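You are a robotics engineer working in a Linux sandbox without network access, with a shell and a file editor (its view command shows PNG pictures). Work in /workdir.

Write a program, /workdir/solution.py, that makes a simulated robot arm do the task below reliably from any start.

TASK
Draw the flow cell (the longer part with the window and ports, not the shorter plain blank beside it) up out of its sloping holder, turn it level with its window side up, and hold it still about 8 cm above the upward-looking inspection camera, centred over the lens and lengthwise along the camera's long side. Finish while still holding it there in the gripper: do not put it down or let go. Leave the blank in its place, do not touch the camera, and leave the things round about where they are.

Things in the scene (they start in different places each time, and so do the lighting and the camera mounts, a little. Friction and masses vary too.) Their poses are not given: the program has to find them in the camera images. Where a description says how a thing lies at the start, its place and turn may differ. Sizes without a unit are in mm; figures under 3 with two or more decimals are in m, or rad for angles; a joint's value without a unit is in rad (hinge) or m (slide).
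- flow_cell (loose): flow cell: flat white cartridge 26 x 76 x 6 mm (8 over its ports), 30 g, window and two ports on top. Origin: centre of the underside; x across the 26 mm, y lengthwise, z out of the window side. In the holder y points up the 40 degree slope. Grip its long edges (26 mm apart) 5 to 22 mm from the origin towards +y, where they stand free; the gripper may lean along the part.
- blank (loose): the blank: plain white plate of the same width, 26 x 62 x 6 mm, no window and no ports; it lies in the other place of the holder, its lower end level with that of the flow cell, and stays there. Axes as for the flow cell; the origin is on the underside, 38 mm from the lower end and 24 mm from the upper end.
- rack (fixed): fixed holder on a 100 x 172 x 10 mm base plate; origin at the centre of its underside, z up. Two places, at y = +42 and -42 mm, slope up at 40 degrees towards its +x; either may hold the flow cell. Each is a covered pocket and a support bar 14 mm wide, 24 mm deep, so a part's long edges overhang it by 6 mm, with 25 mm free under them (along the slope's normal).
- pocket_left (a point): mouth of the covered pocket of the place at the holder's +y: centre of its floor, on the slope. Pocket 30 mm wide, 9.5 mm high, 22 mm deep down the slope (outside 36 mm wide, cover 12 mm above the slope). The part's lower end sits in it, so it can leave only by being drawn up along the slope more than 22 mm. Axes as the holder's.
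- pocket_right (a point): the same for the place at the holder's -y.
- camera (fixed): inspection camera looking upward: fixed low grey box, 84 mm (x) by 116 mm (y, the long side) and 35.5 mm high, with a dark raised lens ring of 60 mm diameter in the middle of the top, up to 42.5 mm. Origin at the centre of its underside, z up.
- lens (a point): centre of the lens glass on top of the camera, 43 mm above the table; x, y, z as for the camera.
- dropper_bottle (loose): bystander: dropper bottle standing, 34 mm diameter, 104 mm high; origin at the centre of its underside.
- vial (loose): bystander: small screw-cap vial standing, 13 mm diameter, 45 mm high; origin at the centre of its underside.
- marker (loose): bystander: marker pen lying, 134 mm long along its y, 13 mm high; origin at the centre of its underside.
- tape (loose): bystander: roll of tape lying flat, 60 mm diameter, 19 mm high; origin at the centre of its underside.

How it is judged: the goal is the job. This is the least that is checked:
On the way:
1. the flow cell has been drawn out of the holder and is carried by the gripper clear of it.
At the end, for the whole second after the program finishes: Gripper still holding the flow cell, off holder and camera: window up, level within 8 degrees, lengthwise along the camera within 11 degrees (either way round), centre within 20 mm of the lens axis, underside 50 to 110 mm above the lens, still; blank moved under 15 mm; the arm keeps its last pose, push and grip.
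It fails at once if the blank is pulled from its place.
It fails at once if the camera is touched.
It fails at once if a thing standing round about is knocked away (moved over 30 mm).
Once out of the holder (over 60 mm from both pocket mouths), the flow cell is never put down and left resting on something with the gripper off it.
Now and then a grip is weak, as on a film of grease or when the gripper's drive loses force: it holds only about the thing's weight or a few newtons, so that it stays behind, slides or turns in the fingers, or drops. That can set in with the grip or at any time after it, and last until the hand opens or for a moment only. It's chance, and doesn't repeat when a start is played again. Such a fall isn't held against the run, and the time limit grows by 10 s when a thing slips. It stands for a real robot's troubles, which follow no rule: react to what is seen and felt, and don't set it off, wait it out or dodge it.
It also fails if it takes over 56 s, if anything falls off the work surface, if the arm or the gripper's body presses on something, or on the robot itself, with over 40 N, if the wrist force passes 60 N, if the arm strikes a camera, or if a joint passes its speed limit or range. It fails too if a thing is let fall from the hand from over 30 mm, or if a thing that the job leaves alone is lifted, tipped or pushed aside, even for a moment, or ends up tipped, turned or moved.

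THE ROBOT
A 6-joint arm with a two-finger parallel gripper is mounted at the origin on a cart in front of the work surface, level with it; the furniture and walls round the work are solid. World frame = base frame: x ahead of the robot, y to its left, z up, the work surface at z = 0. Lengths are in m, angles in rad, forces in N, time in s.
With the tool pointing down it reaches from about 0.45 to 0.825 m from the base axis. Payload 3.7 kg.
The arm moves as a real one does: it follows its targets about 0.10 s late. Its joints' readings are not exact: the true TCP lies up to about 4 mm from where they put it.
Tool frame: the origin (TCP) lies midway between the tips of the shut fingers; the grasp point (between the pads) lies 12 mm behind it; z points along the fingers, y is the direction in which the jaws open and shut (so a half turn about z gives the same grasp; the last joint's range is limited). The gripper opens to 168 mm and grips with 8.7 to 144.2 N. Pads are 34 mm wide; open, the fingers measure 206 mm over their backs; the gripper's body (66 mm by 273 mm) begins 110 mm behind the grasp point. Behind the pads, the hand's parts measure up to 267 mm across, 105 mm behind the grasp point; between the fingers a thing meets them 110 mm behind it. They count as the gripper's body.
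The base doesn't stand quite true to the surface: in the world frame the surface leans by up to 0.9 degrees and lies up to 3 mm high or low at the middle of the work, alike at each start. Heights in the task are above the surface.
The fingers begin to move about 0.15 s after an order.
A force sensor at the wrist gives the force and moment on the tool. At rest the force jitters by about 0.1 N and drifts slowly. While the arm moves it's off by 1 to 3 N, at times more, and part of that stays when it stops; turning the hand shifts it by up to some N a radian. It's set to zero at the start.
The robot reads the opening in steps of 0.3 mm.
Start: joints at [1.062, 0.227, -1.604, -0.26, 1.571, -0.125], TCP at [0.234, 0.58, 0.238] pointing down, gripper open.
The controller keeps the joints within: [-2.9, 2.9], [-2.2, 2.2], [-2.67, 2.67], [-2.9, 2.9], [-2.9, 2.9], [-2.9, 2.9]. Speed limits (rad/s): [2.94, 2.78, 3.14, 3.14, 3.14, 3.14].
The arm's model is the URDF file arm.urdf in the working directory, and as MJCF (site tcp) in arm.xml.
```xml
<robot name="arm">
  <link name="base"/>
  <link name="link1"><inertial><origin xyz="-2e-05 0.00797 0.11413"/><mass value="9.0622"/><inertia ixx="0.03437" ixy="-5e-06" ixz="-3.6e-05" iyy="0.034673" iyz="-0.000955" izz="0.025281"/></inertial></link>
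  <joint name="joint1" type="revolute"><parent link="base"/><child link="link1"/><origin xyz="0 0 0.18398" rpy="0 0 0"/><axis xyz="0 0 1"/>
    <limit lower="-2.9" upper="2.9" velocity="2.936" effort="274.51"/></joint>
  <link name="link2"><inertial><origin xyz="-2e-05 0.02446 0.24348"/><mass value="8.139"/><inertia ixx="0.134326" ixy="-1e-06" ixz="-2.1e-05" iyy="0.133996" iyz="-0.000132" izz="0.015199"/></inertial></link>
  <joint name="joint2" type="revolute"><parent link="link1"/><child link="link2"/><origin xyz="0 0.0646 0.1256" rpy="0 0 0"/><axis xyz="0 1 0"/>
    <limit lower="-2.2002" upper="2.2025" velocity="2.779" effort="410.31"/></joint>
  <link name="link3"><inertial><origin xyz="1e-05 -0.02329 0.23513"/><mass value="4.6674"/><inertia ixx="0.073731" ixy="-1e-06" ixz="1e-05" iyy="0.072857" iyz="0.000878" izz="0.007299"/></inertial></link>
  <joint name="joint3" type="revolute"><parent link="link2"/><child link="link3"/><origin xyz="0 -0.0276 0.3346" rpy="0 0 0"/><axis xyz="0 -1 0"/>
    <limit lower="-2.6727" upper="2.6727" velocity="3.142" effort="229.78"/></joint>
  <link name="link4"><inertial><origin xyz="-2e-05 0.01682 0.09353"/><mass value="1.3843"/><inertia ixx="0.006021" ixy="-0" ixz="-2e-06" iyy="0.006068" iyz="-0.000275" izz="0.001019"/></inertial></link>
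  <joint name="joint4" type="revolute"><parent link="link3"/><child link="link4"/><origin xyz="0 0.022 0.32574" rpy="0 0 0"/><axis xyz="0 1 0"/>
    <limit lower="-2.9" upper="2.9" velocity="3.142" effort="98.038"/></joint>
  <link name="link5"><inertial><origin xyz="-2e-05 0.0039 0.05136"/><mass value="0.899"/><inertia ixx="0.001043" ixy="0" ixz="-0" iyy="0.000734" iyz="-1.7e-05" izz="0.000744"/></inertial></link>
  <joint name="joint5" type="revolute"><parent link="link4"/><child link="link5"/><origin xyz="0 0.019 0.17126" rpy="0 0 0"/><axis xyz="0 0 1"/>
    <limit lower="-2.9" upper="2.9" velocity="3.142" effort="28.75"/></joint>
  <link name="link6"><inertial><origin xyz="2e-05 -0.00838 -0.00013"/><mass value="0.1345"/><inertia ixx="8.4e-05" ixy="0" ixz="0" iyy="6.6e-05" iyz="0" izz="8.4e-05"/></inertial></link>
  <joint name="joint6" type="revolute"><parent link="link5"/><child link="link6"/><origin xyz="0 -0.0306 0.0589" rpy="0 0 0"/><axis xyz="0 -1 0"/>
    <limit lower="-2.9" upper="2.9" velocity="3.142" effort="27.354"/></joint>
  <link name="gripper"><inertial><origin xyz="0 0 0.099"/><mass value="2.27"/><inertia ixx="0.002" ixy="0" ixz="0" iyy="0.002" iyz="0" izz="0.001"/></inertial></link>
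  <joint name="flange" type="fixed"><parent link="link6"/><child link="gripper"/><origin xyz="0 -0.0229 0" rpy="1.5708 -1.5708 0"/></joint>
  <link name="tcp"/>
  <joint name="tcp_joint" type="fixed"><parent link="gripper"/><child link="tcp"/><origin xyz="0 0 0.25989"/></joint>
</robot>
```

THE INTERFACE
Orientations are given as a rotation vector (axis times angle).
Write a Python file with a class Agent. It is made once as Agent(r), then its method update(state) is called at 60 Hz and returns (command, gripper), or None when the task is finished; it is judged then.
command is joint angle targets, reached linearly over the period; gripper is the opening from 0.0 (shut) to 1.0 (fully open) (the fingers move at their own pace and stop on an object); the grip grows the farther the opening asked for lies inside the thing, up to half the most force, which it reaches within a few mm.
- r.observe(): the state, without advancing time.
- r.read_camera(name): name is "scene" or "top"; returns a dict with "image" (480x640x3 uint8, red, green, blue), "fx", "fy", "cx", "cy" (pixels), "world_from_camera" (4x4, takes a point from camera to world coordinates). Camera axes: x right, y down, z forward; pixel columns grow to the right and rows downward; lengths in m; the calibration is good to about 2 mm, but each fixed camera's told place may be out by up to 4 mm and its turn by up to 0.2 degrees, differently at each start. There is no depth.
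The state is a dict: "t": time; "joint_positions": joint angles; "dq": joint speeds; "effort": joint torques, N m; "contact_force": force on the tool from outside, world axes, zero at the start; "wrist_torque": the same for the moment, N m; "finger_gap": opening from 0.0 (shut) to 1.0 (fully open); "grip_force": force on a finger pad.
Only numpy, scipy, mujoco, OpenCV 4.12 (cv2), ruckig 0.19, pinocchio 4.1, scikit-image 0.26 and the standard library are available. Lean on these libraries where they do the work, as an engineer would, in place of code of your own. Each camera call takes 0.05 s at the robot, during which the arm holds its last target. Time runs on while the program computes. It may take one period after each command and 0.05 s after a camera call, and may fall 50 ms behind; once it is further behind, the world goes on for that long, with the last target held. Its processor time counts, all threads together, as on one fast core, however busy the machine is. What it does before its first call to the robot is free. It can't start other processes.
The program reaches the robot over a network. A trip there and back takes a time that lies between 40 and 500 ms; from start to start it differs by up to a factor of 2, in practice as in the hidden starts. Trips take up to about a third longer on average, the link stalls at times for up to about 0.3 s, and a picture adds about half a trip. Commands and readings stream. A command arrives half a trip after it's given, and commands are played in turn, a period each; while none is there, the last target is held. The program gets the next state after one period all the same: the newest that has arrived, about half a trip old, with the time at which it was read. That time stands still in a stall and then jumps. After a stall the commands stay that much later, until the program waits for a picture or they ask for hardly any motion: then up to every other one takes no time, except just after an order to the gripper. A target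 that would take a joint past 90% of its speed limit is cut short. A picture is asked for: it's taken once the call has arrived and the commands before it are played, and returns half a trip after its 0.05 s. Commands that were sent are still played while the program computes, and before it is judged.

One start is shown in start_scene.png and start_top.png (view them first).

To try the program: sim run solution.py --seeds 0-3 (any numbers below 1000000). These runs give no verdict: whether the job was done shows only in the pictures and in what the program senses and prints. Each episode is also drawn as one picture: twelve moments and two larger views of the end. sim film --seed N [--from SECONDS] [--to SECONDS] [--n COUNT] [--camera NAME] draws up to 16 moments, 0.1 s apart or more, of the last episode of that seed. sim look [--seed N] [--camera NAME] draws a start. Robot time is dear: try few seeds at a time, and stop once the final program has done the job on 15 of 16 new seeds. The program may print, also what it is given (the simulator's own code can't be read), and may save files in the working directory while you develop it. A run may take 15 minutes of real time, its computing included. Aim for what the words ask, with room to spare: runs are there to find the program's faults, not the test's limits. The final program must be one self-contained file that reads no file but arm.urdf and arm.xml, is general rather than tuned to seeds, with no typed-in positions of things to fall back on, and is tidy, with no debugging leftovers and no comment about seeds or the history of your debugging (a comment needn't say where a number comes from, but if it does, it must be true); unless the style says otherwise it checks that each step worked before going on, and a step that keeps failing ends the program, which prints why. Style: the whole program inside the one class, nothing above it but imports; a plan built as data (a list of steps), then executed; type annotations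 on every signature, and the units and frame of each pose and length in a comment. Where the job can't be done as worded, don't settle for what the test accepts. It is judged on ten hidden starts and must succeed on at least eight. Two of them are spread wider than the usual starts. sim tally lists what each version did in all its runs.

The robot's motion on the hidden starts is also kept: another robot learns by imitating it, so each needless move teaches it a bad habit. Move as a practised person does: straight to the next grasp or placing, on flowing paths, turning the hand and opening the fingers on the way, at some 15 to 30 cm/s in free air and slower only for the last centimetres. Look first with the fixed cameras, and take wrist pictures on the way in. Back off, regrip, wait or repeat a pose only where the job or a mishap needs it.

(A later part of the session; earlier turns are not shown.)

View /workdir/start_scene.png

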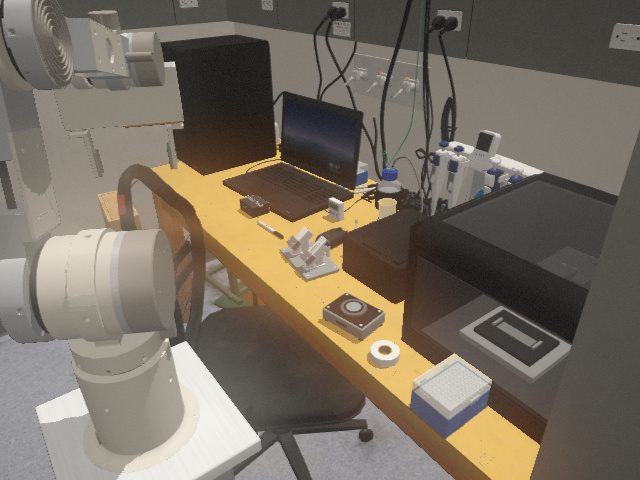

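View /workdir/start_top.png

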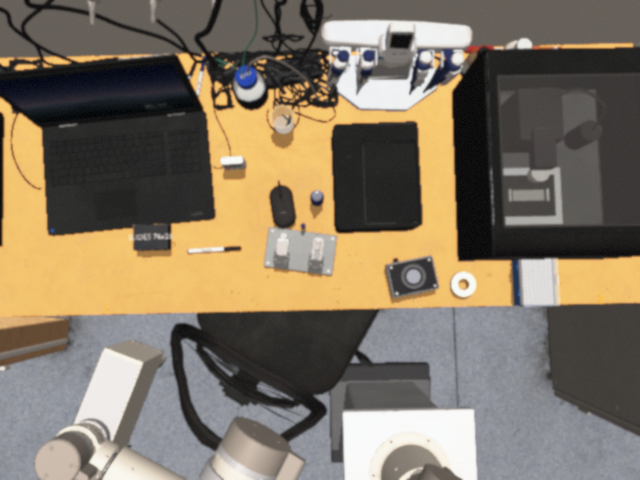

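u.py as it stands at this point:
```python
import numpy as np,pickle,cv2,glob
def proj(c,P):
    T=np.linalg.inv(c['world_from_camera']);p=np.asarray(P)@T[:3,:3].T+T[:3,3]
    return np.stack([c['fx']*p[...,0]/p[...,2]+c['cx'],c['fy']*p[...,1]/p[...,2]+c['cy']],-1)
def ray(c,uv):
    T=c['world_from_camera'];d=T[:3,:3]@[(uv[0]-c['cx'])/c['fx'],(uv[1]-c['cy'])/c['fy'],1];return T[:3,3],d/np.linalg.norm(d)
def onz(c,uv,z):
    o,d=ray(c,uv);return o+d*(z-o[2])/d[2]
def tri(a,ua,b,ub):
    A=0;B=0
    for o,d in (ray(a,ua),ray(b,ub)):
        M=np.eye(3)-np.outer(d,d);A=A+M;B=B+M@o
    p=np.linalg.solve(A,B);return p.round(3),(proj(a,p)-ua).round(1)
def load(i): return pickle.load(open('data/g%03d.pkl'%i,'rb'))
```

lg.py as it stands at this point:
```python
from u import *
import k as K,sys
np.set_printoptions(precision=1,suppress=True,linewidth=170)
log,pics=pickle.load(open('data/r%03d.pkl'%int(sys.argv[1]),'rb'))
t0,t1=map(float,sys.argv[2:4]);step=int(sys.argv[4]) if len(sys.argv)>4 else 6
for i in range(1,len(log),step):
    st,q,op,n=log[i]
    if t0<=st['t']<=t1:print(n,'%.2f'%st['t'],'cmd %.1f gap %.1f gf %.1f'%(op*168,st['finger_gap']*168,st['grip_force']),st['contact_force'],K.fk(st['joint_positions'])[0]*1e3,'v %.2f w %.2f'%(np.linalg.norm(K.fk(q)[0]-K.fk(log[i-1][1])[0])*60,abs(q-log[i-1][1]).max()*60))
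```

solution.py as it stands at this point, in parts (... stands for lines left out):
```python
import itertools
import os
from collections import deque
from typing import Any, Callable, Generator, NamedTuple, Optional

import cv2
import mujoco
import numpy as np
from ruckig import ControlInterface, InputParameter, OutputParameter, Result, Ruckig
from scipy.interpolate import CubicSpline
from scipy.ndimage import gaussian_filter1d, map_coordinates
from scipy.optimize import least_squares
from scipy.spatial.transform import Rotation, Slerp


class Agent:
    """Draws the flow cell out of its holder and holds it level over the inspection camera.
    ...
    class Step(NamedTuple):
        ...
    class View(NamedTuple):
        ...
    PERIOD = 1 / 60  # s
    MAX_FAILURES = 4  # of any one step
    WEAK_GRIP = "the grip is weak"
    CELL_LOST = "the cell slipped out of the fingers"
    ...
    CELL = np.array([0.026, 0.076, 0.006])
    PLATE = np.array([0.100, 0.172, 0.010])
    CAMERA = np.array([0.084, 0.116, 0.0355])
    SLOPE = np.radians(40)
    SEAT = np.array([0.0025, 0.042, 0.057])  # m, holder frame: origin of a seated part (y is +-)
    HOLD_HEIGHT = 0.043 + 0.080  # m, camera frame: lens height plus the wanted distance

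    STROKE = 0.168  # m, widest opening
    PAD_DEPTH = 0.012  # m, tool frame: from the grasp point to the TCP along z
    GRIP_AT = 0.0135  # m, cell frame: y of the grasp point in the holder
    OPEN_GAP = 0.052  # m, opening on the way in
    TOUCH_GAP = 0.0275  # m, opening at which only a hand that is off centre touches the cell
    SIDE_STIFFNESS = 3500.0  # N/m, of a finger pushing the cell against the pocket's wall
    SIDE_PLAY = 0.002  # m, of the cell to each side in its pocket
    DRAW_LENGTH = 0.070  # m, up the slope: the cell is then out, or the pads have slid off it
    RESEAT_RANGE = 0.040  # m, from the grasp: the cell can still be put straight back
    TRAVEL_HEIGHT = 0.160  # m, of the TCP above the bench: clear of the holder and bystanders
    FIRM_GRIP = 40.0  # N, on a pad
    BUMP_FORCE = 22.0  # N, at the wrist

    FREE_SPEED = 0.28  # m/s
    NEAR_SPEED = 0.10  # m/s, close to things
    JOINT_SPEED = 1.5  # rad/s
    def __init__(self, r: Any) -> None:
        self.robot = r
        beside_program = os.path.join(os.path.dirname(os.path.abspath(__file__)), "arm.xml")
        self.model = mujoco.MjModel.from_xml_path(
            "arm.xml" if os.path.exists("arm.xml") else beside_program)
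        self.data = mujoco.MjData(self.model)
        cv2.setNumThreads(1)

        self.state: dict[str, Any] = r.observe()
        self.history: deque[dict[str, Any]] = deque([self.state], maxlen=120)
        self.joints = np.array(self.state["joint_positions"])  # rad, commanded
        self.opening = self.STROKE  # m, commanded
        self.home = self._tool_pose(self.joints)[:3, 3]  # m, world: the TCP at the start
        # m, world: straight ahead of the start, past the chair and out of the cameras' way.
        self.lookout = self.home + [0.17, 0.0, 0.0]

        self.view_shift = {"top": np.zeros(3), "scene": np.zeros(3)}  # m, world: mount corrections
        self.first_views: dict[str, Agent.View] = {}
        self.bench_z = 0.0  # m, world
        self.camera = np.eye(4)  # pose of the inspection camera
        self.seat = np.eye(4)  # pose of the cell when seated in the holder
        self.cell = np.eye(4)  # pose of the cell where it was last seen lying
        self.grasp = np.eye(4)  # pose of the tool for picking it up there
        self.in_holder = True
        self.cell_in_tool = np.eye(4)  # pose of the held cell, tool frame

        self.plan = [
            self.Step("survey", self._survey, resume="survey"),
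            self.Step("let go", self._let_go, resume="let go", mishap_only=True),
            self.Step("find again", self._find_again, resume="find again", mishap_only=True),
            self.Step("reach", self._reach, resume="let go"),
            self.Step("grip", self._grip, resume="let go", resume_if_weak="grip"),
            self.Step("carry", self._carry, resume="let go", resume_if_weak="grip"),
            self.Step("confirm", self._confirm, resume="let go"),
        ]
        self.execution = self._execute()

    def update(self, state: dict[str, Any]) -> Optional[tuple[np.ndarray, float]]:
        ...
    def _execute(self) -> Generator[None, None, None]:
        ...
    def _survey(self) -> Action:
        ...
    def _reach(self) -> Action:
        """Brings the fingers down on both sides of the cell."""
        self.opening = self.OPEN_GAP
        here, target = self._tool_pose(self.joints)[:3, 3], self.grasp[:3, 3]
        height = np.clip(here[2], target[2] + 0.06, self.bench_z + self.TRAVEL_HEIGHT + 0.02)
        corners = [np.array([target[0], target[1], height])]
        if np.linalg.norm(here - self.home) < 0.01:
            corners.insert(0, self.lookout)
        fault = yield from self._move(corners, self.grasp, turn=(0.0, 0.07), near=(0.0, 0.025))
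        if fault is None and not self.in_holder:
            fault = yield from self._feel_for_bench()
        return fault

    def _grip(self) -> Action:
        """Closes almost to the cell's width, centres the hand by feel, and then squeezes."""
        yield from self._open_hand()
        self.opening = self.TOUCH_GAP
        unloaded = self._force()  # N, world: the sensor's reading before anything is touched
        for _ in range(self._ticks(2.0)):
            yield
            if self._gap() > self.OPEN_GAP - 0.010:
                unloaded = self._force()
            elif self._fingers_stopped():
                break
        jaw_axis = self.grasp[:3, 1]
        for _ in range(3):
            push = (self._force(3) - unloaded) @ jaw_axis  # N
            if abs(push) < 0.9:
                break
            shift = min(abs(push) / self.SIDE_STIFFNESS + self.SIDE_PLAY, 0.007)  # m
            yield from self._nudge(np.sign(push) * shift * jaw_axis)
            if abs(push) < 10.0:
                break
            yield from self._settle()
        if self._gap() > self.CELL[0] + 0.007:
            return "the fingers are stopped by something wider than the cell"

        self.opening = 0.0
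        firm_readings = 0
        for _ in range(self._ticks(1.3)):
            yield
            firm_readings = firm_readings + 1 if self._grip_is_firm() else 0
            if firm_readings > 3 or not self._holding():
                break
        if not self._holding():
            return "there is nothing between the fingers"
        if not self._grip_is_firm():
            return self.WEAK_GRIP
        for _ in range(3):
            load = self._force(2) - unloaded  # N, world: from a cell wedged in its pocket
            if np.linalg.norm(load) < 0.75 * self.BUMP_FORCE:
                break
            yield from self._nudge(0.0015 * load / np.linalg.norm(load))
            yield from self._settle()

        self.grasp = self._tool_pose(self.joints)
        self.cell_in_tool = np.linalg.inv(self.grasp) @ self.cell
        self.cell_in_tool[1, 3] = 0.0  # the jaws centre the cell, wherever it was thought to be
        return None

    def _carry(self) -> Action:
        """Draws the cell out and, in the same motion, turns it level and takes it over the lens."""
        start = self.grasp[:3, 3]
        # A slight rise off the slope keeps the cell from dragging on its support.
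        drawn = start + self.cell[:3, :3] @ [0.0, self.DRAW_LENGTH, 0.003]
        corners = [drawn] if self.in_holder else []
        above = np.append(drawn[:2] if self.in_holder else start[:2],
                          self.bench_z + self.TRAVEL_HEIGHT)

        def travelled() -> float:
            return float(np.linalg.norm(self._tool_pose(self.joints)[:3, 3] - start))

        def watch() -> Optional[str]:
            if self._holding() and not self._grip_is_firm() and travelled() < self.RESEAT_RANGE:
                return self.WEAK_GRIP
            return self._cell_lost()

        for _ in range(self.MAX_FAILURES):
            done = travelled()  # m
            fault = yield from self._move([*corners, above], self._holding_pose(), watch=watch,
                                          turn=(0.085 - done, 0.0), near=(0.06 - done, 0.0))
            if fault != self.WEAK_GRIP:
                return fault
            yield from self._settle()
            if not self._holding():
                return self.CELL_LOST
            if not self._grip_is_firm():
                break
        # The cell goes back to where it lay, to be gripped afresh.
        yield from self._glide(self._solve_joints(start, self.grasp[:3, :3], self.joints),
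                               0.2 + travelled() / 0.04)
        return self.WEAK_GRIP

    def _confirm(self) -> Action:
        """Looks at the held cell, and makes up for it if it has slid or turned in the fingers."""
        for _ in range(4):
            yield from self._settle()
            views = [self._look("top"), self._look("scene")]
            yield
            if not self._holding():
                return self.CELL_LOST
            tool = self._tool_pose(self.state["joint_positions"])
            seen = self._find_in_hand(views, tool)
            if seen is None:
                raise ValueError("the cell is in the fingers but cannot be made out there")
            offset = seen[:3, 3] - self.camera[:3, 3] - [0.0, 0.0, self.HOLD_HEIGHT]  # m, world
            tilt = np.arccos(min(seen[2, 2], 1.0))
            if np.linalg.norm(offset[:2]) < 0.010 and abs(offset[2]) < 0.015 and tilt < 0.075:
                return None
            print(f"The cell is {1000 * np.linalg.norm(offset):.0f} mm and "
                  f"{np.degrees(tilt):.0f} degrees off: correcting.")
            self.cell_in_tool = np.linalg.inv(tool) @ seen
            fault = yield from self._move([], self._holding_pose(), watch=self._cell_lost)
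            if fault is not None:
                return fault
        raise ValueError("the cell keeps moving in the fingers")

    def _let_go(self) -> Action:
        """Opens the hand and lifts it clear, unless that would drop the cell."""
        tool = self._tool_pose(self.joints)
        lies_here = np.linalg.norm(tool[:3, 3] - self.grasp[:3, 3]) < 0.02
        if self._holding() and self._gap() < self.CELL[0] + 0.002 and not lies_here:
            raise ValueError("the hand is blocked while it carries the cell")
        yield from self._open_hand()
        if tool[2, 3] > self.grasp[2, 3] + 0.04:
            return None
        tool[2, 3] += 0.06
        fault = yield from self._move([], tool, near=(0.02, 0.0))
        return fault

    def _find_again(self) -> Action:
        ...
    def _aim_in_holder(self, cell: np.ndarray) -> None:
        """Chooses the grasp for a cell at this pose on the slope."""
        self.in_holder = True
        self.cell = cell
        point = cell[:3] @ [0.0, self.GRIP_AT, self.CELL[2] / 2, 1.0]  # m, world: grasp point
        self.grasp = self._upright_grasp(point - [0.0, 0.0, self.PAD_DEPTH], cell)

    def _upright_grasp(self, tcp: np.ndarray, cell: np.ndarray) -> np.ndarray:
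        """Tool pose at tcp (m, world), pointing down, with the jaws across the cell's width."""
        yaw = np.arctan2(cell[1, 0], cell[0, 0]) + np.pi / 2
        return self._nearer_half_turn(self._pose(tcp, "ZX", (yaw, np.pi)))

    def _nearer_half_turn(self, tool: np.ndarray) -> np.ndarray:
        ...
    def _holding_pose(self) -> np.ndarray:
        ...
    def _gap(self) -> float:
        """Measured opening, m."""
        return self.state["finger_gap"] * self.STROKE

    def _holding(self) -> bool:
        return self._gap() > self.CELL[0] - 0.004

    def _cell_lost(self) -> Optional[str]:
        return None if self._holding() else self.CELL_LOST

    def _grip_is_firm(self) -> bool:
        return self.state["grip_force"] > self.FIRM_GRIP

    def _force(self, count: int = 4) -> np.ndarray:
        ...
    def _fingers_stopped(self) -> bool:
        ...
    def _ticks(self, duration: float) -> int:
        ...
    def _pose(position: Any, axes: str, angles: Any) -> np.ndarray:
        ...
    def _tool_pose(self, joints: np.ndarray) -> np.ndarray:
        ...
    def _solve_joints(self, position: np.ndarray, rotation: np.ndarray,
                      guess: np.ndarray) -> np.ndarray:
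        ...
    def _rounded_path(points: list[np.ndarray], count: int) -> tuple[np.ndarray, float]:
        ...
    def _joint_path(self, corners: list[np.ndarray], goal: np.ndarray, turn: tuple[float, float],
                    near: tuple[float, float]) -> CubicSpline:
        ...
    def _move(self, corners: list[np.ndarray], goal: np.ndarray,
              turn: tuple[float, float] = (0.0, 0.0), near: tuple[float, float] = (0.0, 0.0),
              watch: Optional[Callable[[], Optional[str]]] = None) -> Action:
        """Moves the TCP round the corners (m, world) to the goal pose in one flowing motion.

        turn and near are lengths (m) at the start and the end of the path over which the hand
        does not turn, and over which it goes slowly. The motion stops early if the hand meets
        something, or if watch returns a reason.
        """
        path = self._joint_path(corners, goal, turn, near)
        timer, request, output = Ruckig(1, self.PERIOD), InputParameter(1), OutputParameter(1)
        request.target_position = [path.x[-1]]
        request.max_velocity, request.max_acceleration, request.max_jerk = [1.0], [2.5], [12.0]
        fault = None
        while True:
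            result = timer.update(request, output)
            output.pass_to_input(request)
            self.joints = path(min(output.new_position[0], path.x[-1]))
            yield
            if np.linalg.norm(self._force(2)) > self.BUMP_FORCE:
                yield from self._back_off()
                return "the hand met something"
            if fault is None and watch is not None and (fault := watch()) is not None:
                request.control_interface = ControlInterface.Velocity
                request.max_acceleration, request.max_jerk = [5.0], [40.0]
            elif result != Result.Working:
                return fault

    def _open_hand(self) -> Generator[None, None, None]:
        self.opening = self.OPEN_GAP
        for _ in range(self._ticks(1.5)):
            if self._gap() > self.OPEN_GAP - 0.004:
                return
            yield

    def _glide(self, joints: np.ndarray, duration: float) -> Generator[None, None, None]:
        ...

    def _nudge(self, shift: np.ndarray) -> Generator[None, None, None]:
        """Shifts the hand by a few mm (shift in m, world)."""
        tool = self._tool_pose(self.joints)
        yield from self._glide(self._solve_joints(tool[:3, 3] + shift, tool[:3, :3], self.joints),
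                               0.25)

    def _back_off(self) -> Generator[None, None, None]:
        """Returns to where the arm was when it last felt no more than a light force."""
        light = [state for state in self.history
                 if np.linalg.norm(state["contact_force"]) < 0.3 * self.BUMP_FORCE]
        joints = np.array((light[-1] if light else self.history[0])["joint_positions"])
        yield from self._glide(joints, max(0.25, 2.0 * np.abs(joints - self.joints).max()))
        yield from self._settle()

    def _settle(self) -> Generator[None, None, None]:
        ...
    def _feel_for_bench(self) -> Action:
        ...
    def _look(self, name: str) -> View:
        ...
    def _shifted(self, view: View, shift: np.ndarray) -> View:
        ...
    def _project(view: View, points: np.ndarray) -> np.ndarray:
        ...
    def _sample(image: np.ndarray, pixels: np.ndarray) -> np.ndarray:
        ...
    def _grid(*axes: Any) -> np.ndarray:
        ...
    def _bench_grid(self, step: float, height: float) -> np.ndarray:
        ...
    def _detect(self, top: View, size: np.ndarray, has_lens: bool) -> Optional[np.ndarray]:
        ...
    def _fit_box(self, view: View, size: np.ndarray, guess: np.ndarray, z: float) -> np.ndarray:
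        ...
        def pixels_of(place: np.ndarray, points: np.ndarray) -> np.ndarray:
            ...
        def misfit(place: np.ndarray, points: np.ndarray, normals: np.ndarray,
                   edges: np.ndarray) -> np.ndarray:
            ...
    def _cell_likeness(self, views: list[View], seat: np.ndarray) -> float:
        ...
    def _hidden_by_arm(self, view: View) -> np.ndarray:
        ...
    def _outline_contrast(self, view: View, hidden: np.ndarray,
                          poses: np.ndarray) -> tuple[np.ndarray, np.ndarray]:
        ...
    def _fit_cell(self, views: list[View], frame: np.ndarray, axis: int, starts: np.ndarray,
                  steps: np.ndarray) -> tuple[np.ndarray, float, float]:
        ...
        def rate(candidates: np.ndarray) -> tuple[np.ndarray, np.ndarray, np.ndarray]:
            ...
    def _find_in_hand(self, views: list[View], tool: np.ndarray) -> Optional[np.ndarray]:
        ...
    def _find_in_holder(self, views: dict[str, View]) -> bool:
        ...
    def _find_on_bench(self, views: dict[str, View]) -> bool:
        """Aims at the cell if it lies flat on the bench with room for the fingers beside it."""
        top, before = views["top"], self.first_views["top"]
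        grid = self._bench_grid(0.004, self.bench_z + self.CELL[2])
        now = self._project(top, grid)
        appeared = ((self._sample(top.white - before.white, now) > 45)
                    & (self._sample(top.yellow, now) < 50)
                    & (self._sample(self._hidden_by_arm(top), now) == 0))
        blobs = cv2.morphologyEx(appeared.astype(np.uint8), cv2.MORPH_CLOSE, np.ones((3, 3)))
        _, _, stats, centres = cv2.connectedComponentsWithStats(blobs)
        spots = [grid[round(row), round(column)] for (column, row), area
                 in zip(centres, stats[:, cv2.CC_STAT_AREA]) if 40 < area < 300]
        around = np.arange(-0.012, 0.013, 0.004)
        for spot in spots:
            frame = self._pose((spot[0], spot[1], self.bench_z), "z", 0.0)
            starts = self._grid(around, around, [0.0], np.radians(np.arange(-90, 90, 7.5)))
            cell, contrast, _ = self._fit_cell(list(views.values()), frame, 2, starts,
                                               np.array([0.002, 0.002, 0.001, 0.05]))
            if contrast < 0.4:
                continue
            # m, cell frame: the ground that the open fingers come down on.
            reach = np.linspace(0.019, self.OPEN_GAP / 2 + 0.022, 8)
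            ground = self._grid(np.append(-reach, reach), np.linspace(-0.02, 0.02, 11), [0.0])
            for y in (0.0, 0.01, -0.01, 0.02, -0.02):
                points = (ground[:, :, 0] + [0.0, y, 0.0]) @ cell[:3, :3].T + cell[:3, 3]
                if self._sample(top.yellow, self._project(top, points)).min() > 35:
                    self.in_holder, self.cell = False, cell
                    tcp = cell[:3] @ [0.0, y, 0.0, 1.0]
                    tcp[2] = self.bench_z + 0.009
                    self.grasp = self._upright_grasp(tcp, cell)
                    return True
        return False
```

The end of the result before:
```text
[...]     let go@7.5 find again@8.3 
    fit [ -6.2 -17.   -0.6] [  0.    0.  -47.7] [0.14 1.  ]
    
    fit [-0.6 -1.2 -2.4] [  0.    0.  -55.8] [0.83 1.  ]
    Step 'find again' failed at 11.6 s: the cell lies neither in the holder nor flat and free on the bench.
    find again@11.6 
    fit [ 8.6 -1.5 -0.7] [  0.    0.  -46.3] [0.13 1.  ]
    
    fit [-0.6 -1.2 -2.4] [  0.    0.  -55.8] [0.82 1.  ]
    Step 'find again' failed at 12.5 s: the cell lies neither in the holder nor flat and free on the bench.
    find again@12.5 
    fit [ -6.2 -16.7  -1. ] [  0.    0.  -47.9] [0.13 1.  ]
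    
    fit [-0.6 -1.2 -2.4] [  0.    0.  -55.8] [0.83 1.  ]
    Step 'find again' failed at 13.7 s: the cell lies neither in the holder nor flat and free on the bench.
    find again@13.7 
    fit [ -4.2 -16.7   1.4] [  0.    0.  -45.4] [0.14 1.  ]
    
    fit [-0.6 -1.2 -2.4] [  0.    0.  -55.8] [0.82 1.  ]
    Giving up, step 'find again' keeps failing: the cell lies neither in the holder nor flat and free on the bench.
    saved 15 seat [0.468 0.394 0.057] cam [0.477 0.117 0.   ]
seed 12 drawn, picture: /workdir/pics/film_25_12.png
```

```bash
cd /workdir; cat > last.py <<'E'
from u import *
import sys
o=[]
for a in sys.argv[1:]:
  log,pics=pickle.load(open('data/r%03d.pkl'%int(a),'rb'));t,s=pics[-2][2],pics[-1][2]
  o.append(np.hstack([cv2.resize(t['image'][190:340,190:450],None,fx=4,fy=4,interpolation=cv2.INTER_CUBIC),cv2.resize(s['image'][200:350,220:400],None,fx=4,fy=4,interpolation=cv2.INTER_CUBIC)]))
cv2.imwrite('pics/a.png',np.vstack(o)[...,::-1])
E
python3 last.py 14 15; python3 lg.py 14 5.8 7.5 4; python3 lg.py 12 5.5 7.2
```

View /workdir/pics/a.png

```text
carry 5.82 cmd 0.0 gap 25.4 gf 72.1 [-0.2 -0.8 -0.6] [520.8 274.8  88. ] v 0.15 w 0.48
carry 5.87 cmd 0.0 gap 25.4 gf 72.1 [ 0.1 -0.3 -0.2] [524.  274.3  91.6] v 0.15 w 0.57
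carry 5.95 cmd 26.8 gap 25.4 gf 72.0 [ 0.2  0.  -0.8] [529.  273.4  98.1] v 0.14 w 0.50
carry 6.01 cmd 26.8 gap 25.4 gf 72.0 [ 0.   0.1 -1.5] [532.3 272.9 103.4] v 0.14 w 0.57
carry 6.08 cmd 26.8 gap 25.4 gf 72.0 [-0.5  0.2 -0.9] [535.6 272.3 110.4] v 0.19 w 0.94
carry 6.14 cmd 26.8 gap 25.4 gf 72.0 [ 0.8 -0.3 -0.8] [538.4 271.9 118.4] v 0.23 w 1.41
carry 6.21 cmd 0.0 gap 25.4 gf 72.0 [ 0.2  0.6 -0.6] [539.7 271.5 127.4] v 0.21 w 1.51
carry 6.28 cmd 0.0 gap 25.4 gf 72.0 [0.2 1.9 0.5] [540.2 270.1 138.1] v 0.19 w 1.51
carry 6.35 cmd 0.0 gap 26.4 gf 72.0 [-0.1  1.1  1.2] [539.6 265.2 145.6] v 0.18 w 1.51
carry 6.41 cmd 0.0 gap 26.7 gf 72.0 [-0.6  1.8  1. ] [538.  257.3 149.4] v 0.18 w 1.51
carry 6.48 cmd 0.0 gap 26.7 gf 72.0 [-2.1  1.2 -0.2] [535.2 242.5 151.6] v 0.17 w 1.50
carry 6.54 cmd 0.0 gap 26.7 gf 72.0 [-0.7 -0.5  0.6] [533.4 229.3 152.5] v 0.17 w 1.50
carry 6.62 cmd 0.0 gap 26.2 gf 72.0 [-0.5  0.   0.6] [531.6 213.3 152.8] v 0.17 w 1.50
carry 6.67 cmd 0.0 gap 21.5 gf 72.0 [-0.1 -0.1  0.6] [530.2 203.6 152.3] v 0.17 w 1.50
carry 6.73 cmd 0.0 gap 12.4 gf 72.0 [1.7 0.9 0.5] [528.1 191.4 150.6] v 0.15 w 1.33
carry 6.80 cmd 0.0 gap 3.6 gf 72.0 [ 1.   0.1 -1. ] [526.  179.5 148.5] v 0.11 w 0.91
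carry 6.88 cmd 0.0 gap 0.8 gf 72.0 [0.7 0.9 0.4] [523.5 166.9 146. ] v 0.05 w 0.41
carry 6.94 cmd 0.0 gap 0.5 gf 72.0 [ 2.  -0.5  0.7] [521.5 156.1 144. ] v 0.01 w 0.08
let go 7.01 cmd 52.0 gap 0.5 gf 72.0 [1.4 1.  1.5] [520.1 145.4 142.4] v 0.00 w 0.00
let go 7.08 cmd 52.0 gap 0.5 gf 0.0 [-0.1  0.6  0.1] [517.6 134.9 140.1] v 0.00 w 0.00
let go 7.12 cmd 52.0 gap 0.5 gf 0.0 [-0.9  0.8 -0.6] [515.6 128.  138.2] v 0.00 w 0.00
let go 7.22 cmd 52.0 gap 0.5 gf 0.0 [-1.  -0.4 -1.3] [512.8 119.5 136. ] v 0.00 w 0.00
let go 7.27 cmd 52.0 gap 0.5 gf 0.0 [-0.4  0.4 -1.1] [512.2 117.2 135.8] v 0.00 w 0.00
let go 7.34 cmd 52.0 gap 0.5 gf 0.0 [-0.2  0.2 -0.2] [512.7 116.  136.3] v 0.00 w 0.00
let go 7.39 cmd 52.0 gap 0.5 gf 0.0 [0.2 0.4 0.1] [513.2 115.8 136.6] v 0.00 w 0.00
let go 7.48 cmd 52.0 gap 7.8 gf 0.0 [-0.1  0.4  0.3] [513.4 115.7 136.7] v 0.00 w 0.00
carry 5.58 cmd 0.0 gap 28.0 gf 72.0 [ 1.5 -0.4 -0.8] [592.  332.4  96.5] v 0.15 w 0.48
carry 5.67 cmd 0.0 gap 26.2 gf 72.0 [ 0.7 -0.9 -0.9] [596.8 330.6 104.9] v 0.14 w 0.36
carry 5.78 cmd 0.0 gap 12.4 gf 72.0 [ 1.2 -0.2 -0.3] [601.4 328.6 117.7] v 0.16 w 0.61
carry 5.86 cmd 0.0 gap 2.6 gf 72.0 [ 1.4 -0.4  1. ] [603.2 327.8 129.8] v 0.11 w 0.52
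carry 5.97 cmd 0.0 gap 0.5 gf 72.0 [-0.2  0.8  1.7] [601.5 323.5 143.7] v 0.01 w 0.07
let go 6.08 cmd 52.0 gap 0.5 gf 0.0 [ 0.5 -0.9  1.6] [596.7 310.5 151.5] v 0.00 w 0.00
let go 6.17 cmd 52.0 gap 0.5 gf 0.0 [ 0.5 -1.9  0.7] [593.3 299.5 154.5] v 0.00 w 0.00
let go 6.28 cmd 52.0 gap 0.5 gf 0.0 [ 0.7 -0.8 -0.3] [591.8 294.7 154.6] v 0.00 w 0.00
let go 6.37 cmd 52.0 gap 1.0 gf 0.0 [ 0.8 -0.2 -0.3] [590.7 294.3 152.9] v 0.00 w 0.00
let go 6.45 cmd 52.0 gap 10.1 gf 0.0 [ 0.6 -0.2 -0.5] [590.  294.3 151.6] v 0.00 w 0.00
let go 6.57 cmd 52.0 gap 27.5 gf 0.0 [ 0.8 -0.1  0.1] [589.6 294.4 151.1] v 0.00 w 0.00
let go 6.67 cmd 52.0 gap 43.0 gf 0.0 [ 0.8 -0.1  0.1] [589.6 294.4 151. ] v 0.00 w 0.00
reach 7.07 cmd 52.0 gap 52.1 gf 0.0 [ 0.7 -0.2  0. ] [589.5 294.3 150.8] v 0.01 w 0.01
reach 7.16 cmd 52.0 gap 52.1 gf 0.0 [ 0.8 -0.2  0.1] [589.4 294.3 150.8] v 0.04 w 0.07
```

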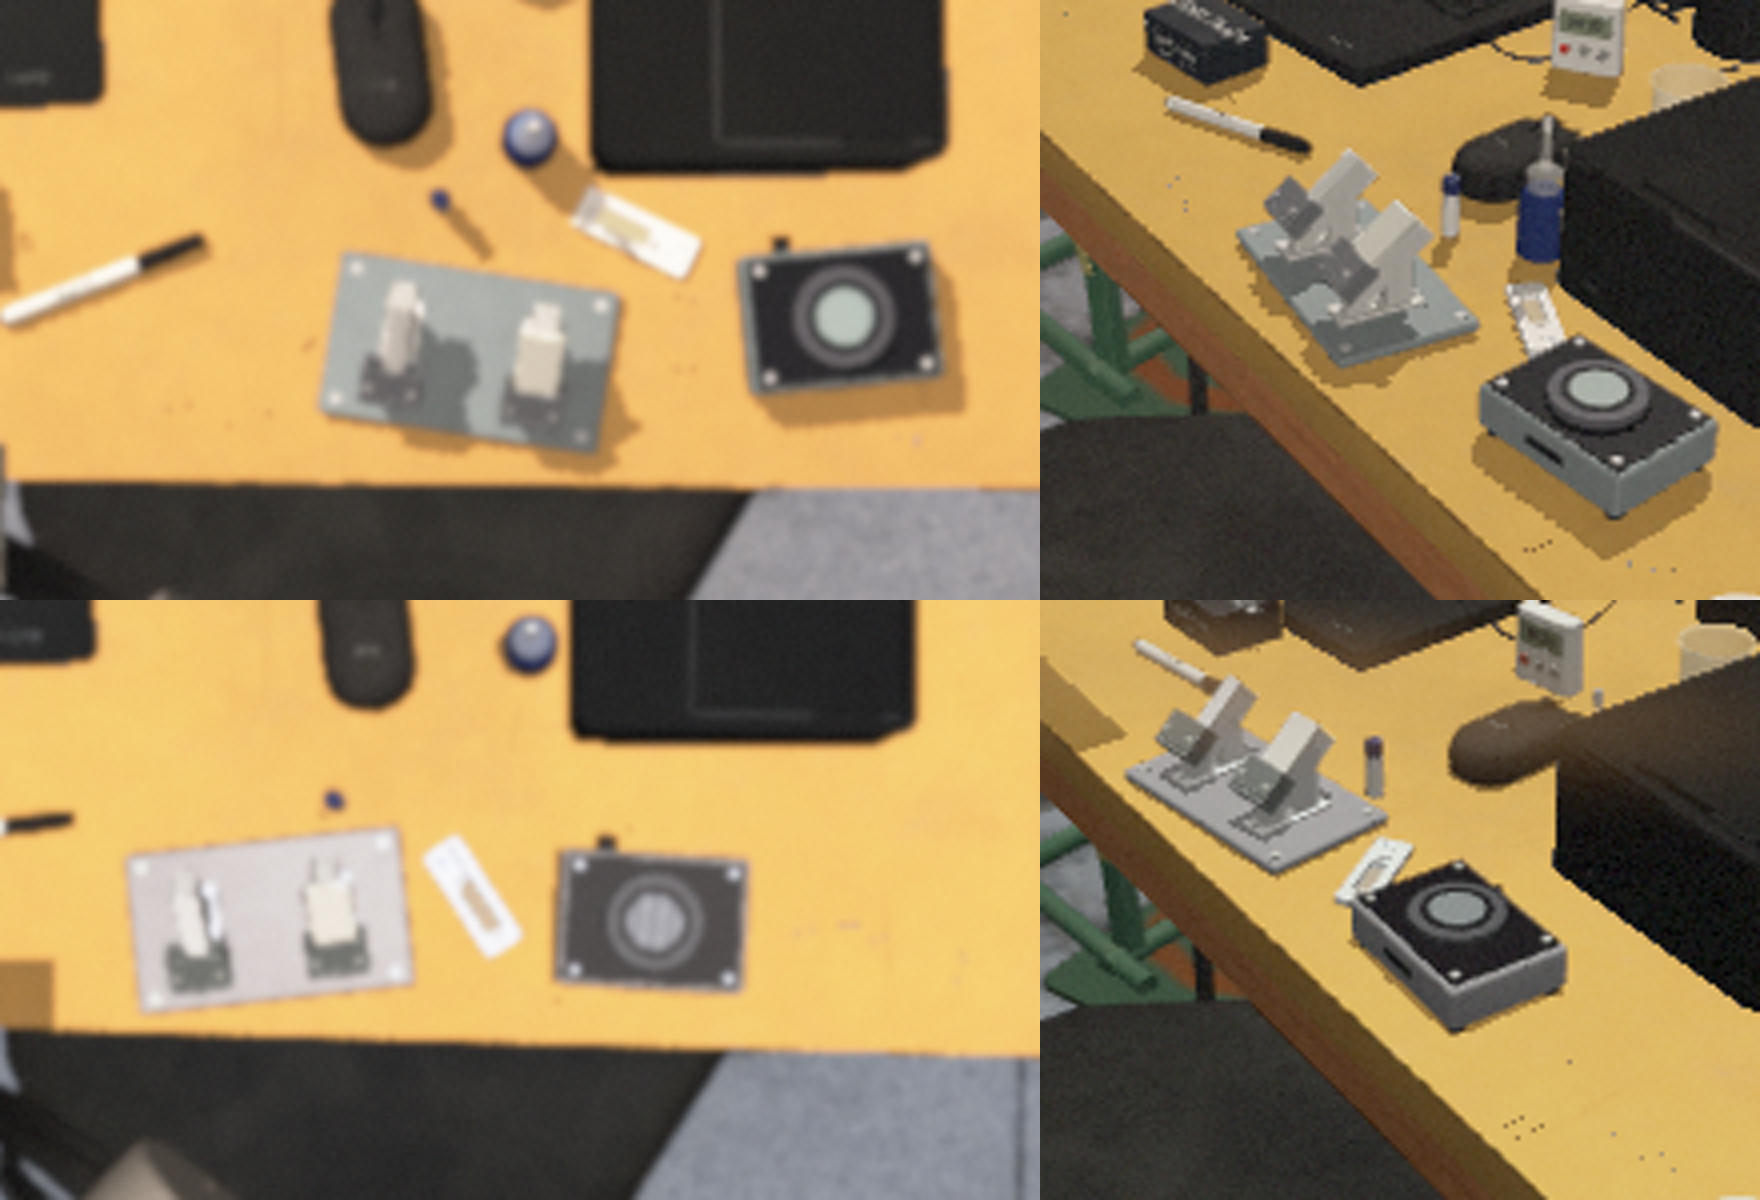

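```bash
cd /workdir; python3 - <<'E'
s=open('solution.py').read()
def rep(a,b):
    global s
    assert s.count(a)==1,(s.count(a),a);s=s.replace(a,b)
def between(a,b,new):
    global s
    i=s.index(a);j=s.index(b,i) if b else len(s);s=s[:i]+new+s[j:]
between('    def _carry','    def _confirm','''    def _carry(self) -> Action:
        """Draws the cell out and, in the same motion, turns it level and takes it over the lens."""
        start = self.grasp[:3, 3]
        # A slight rise off the slope keeps the cell from dragging on its support.
        drawn = start + self.cell[:3, :3] @ [0.0, self.DRAW_LENGTH, 0.003]
        corners = [drawn] if self.in_holder else []
        corners.append(np.append((drawn if self.in_holder else start)[:2],
                                 self.bench_z + self.TRAVEL_HEIGHT))

        def watch() -> Optional[str]:
            still_seated = self.in_holder and self._distance_from_grasp() < self.POCKET_DEPTH
            if still_seated and self._holding() and not self._grip_is_firm():
                return self.WEAK_GRIP
            return self._cell_lost()

        straight = 0.085 if self.in_holder else 0.11  # m, before the hand may turn
        return (yield from self._move(corners, self._holding_pose(), turn=(straight, 0.0),
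                                      near=(0.06, 0.0), watch=watch))

''')
rep("    RESEAT_RANGE = 0.040  # m, from the grasp: the cell can still be put straight back\n","")
rep("    SIDE_PLAY =","    POCKET_DEPTH = 0.022  # m, along the slope\n    SIDE_PLAY =")
rep('''    OPEN_GAP = 0.052  # m, opening on the way in
''','''    FINGER = np.array([0.034, 0.019])  # m, tool frame: a finger's size along x and y
    OPEN_GAP = 0.052  # m, opening on the way in, where there is room
''')
rep('''        self.in_holder = True
        self.cell_in_tool''','''        self.entry_gap = self.OPEN_GAP  # m, opening for that grasp
        self.in_holder = True
        self.cell_in_tool''')
rep('''        self.opening = self.OPEN_GAP
        here,''','''        self.opening = self.entry_gap
        here,''')
rep('''        fault = yield from self._move(corners, self.grasp, turn=(0.0, 0.07), near=(0.0, 0.025))
''','''        straight = 0.07 if self.in_holder else 0.11  # m, by which the hand must have turned
        fault = yield from self._move(corners, self.grasp, turn=(0.0, straight), near=(0.0, 0.025))
''')
rep('''        yield from self._open_hand()
        self.opening = self.TOUCH_GAP
''','''        yield from self._open_hand()
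        if self._distance_from_grasp() > 0.001:  # after a draw that was broken off
            yield from self._move([], self.grasp, near=(0.0, 0.025))
        self.opening = self.TOUCH_GAP
''')
rep('self._gap() > self.OPEN_GAP - 0.010','self._gap() > self.entry_gap - 0.005')
rep('''        self.opening = self.OPEN_GAP
        for _ in range(self._ticks(1.5)):
            if self._gap() > self.OPEN_GAP - 0.004:''','''        self.opening = self.entry_gap
        for _ in range(self._ticks(1.5)):
            if self._gap() > self.entry_gap - 0.004:''')
rep('''        self.grasp = self._tool_pose(self.joints)
        self.cell_in_tool = np''','''        self.cell_in_tool = np''')
between('''        """Shifts the hand by a few mm''','    def _back_off','''        """Shifts the hand, and the grasp with it, by a few mm (shift in m, world)."""
        self.grasp = self._tool_pose(self.joints)
        self.grasp[:3, 3] += shift
        yield from self._glide(
            self._solve_joints(self.grasp[:3, 3], self.grasp[:3, :3], self.joints), 0.25)

''')
rep('''        lies_here = np.linalg.norm(tool[:3, 3] - self.grasp[:3, 3]) < 0.02
''','''        lies_here = self._distance_from_grasp() < self.POCKET_DEPTH
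''')
rep('''        fault = yield from self._move([], tool, near=(0.02, 0.0))
        return fault
''','''        return (yield from self._move([], tool, near=(0.02, 0.0)))
''')
rep('''        self.in_holder = True
        self.cell = cell
''','''        self.in_holder, self.cell, self.entry_gap = True, cell, self.OPEN_GAP
''')
rep('''    def _upright_grasp''','''    def _aim_on_bench(self, cell: np.ndarray) -> bool:
        """Chooses the grasp with the most room for a cell lying flat at this pose, if any."""
        step = 0.002  # m
        across = np.arange(-0.08, 0.0801, step)  # m, cell frame, both x and y
        ground = self._grid(across, across, [0.0])[:, :, 0] @ cell[:3, :3].T + cell[:3, 3]
        top = self.first_views["top"]
        bare = self._sample(top.yellow, self._project(top, ground)) > 45
        room = step * distance_transform_edt(bare)  # m, to the nearest thing on the bench

        def margin(gap: float, y: float) -> float:
            beside = np.abs(np.abs(across) - (gap + self.FINGER[1]) / 2) < self.FINGER[1] / 2
            along = np.abs(across - y) < self.FINGER[0] / 2
            return min(room[np.ix_(beside, along)].min(), (gap - self.CELL[0]) / 2) - abs(y) / 20

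        gap, y = max(itertools.product(np.arange(0.036, self.OPEN_GAP, 0.002),
                                       np.arange(-0.028, 0.029, 0.002)),
                     key=lambda option: margin(*option))
        if margin(gap, y) <= 0:
            return False
        self.in_holder, self.cell, self.entry_gap = False, cell, gap
        tcp = np.append((cell @ [0.0, y, 0.0, 1.0])[:2], self.bench_z + 0.009)
        self.grasp = self._upright_grasp(tcp, cell)
        return True

    def _upright_grasp''')
rep('''        gap, y = max(itertools.product(np.arange(0.036, self.OPEN_GAP, 0.002),
                                       np.arange(-0.028, 0.029, 0.002)),
                     key=lambda option: margin(*option))
        if margin(gap, y) <= 0:''','''        best, gap, y = max((margin(gap, y), gap, y)
                           for gap in np.arange(0.036, self.OPEN_GAP, 0.002)
                           for y in np.arange(-0.028, 0.029, 0.002))
        if best <= 0:''')
rep('import gaussian_filter1d','import distance_transform_edt, gaussian_filter1d')
between('            if contrast < 0.4:',None,'''            if contrast > 0.5:
                return self._aim_on_bench(cell)
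        return False
''')
rep('''    def _cell_lost''','''    def _distance_from_grasp(self) -> float:
        """How far (m) the commanded TCP is from that of the chosen grasp."""
        return float(np.linalg.norm(self._tool_pose(self.joints)[:3, 3] - self.grasp[:3, 3]))

    def _cell_lost''')
rep('[5.0], [40.0]','[7.0], [80.0]')
open('solution.py','w').write(s)
E
. ./mk.sh; mk turn 11; mk drop 12; mk turn 8 .3 .0264
```

```text
seed 11: ran (54.01 s, 0.12 s of it while the program computed)
  peaks (forces smoothed over 0.04 s; joint_speed as a share of its limit): {'wrist_N': 36.61, 'joint_speed': 0.48}
  printed:
    survey@0.0 reach@0.0 grip@3.5 carry@4.8 Step 'carry' failed at 6.9 s: the cell slipped out of the fingers.
    let go@6.9 find again@7.7 
    fit [ -5.3 -17.   -2.5] [  0.    0.  -30.6] [0.14 1.  ]
    
    fit [-0.3  1.4 -2.5] [0.  0.  4.2] [0.83 1.  ]
    reach@10.9 nudge [0.  0.  2.1] grip@16.6 Step 'grip' failed at 17.7 s: there is nothing between the fingers.
    let go@17.7 find again@19.5 
    fit [ -4.7 -17.   -2.5] [  0.    0.  -31.3] [0.15 1.  ]
    
    fit [-0.3  1.1 -2.5] [0.  0.  3.7] [0.84 1.  ]
    reach@22.6 nudge [0.  0.  2.1] grip@28.1 Step 'grip' failed at 29.2 s: there is nothing between the fingers.
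    let go@29.2 find again@31.0 
    fit [ -5.  -17.   -2.5] [  0.    0.  -30.9] [0.14 1.  ]
    
    fit [-0.3  1.4 -2.5] [0.  0.  4.2] [0.84 1.  ]
    reach@34.1 nudge [0.  0.  2.1] grip@39.6 Step 'grip' failed at 40.8 s: there is nothing between the fingers.
    let go@40.8 find again@42.5 
    fit [ -4.8 -17.   -2.5] [  0.    0.  -30.9] [0.14 1.  ]
    
    fit [-0.6  1.4 -2.5] [0.  0.  4.2] [0.84 1.  ]
    reach@45.8 nudge [0.  0.  2.1] grip@51.4 Giving up, step 'grip' keeps failing: there is nothing between the fingers.
    saved 16 seat [0.481 0.281 0.06 ] cam [0.496 0.016 0.003]
seed 11 drawn, picture: /workdir/pics/film_26_11.png
seed 12: stopped at 18.75 s: the force at the wrist passed 60 N (18.75 s)
  peaks (forces smoothed over 0.04 s; joint_speed as a share of its limit): {'wrist_N': 60.06, 'joint_speed': 0.48}
  printed:
    survey@0.0 reach@0.0 grip@3.2 nudge [ 0.3 -2.3  0. ] carry@4.9 Step 'carry' failed at 7.5 s: the cell slipped out of the fingers.
    let go@7.5 find again@8.3 
    fit [ -5.9 -16.2  -1. ] [  0.    0.  -47.7] [0.14 1.  ]
    
    fit [-0.9 -2.  -2.5] [  0.    0.  -55.4] [0.82 1.  ]
    reach@11.6 nudge [0.  0.  2.2] 
seed 12 drawn, picture: /workdir/pics/film_27_12.png
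seed 8: ran (16.51 s)
  peaks (forces smoothed over 0.04 s; joint_speed as a share of its limit): {'wrist_N': 5.75, 'joint_speed': 0.45}
  printed:
    survey@0.0 reach@0.0 grip@3.3 carry@4.7 Step 'carry' failed at 6.9 s: the cell slipped out of the fingers.
    let go@6.9 find again@7.7 
    fit [ 0.3 -0.3 -2.5] [0.  0.  7.8] [0.69 1.  ]
    Step 'find again' failed at 10.7 s: the cell lies neither in the holder nor flat and free on the bench.
    find again@10.7 
    fit [ 0.3 -0.3 -2.5] [0.  0.  7.8] [0.69 1.  ]
    Step 'find again' failed at 11.5 s: the cell lies neither in the holder nor flat and free on the bench.
    find again@11.5 
    fit [ 0.3 -0.3 -2.5] [0.  0.  7.8] [0.69 1.  ]
    Step 'find again' failed at 12.7 s: the cell lies neither in the holder nor flat and free on the bench.
    find again@12.7 
    fit [ 0.3 -0.3 -2.5] [0.  0.  7.8] [0.69 1.  ]
    Giving up, step 'find again' keeps failing: the cell lies neither in the holder nor flat and free on the bench.
    saved 17 seat [0.491 0.377 0.06 ] cam [0.47  0.117 0.003]
seed 8 drawn, picture: /workdir/pics/film_28_8.png
```

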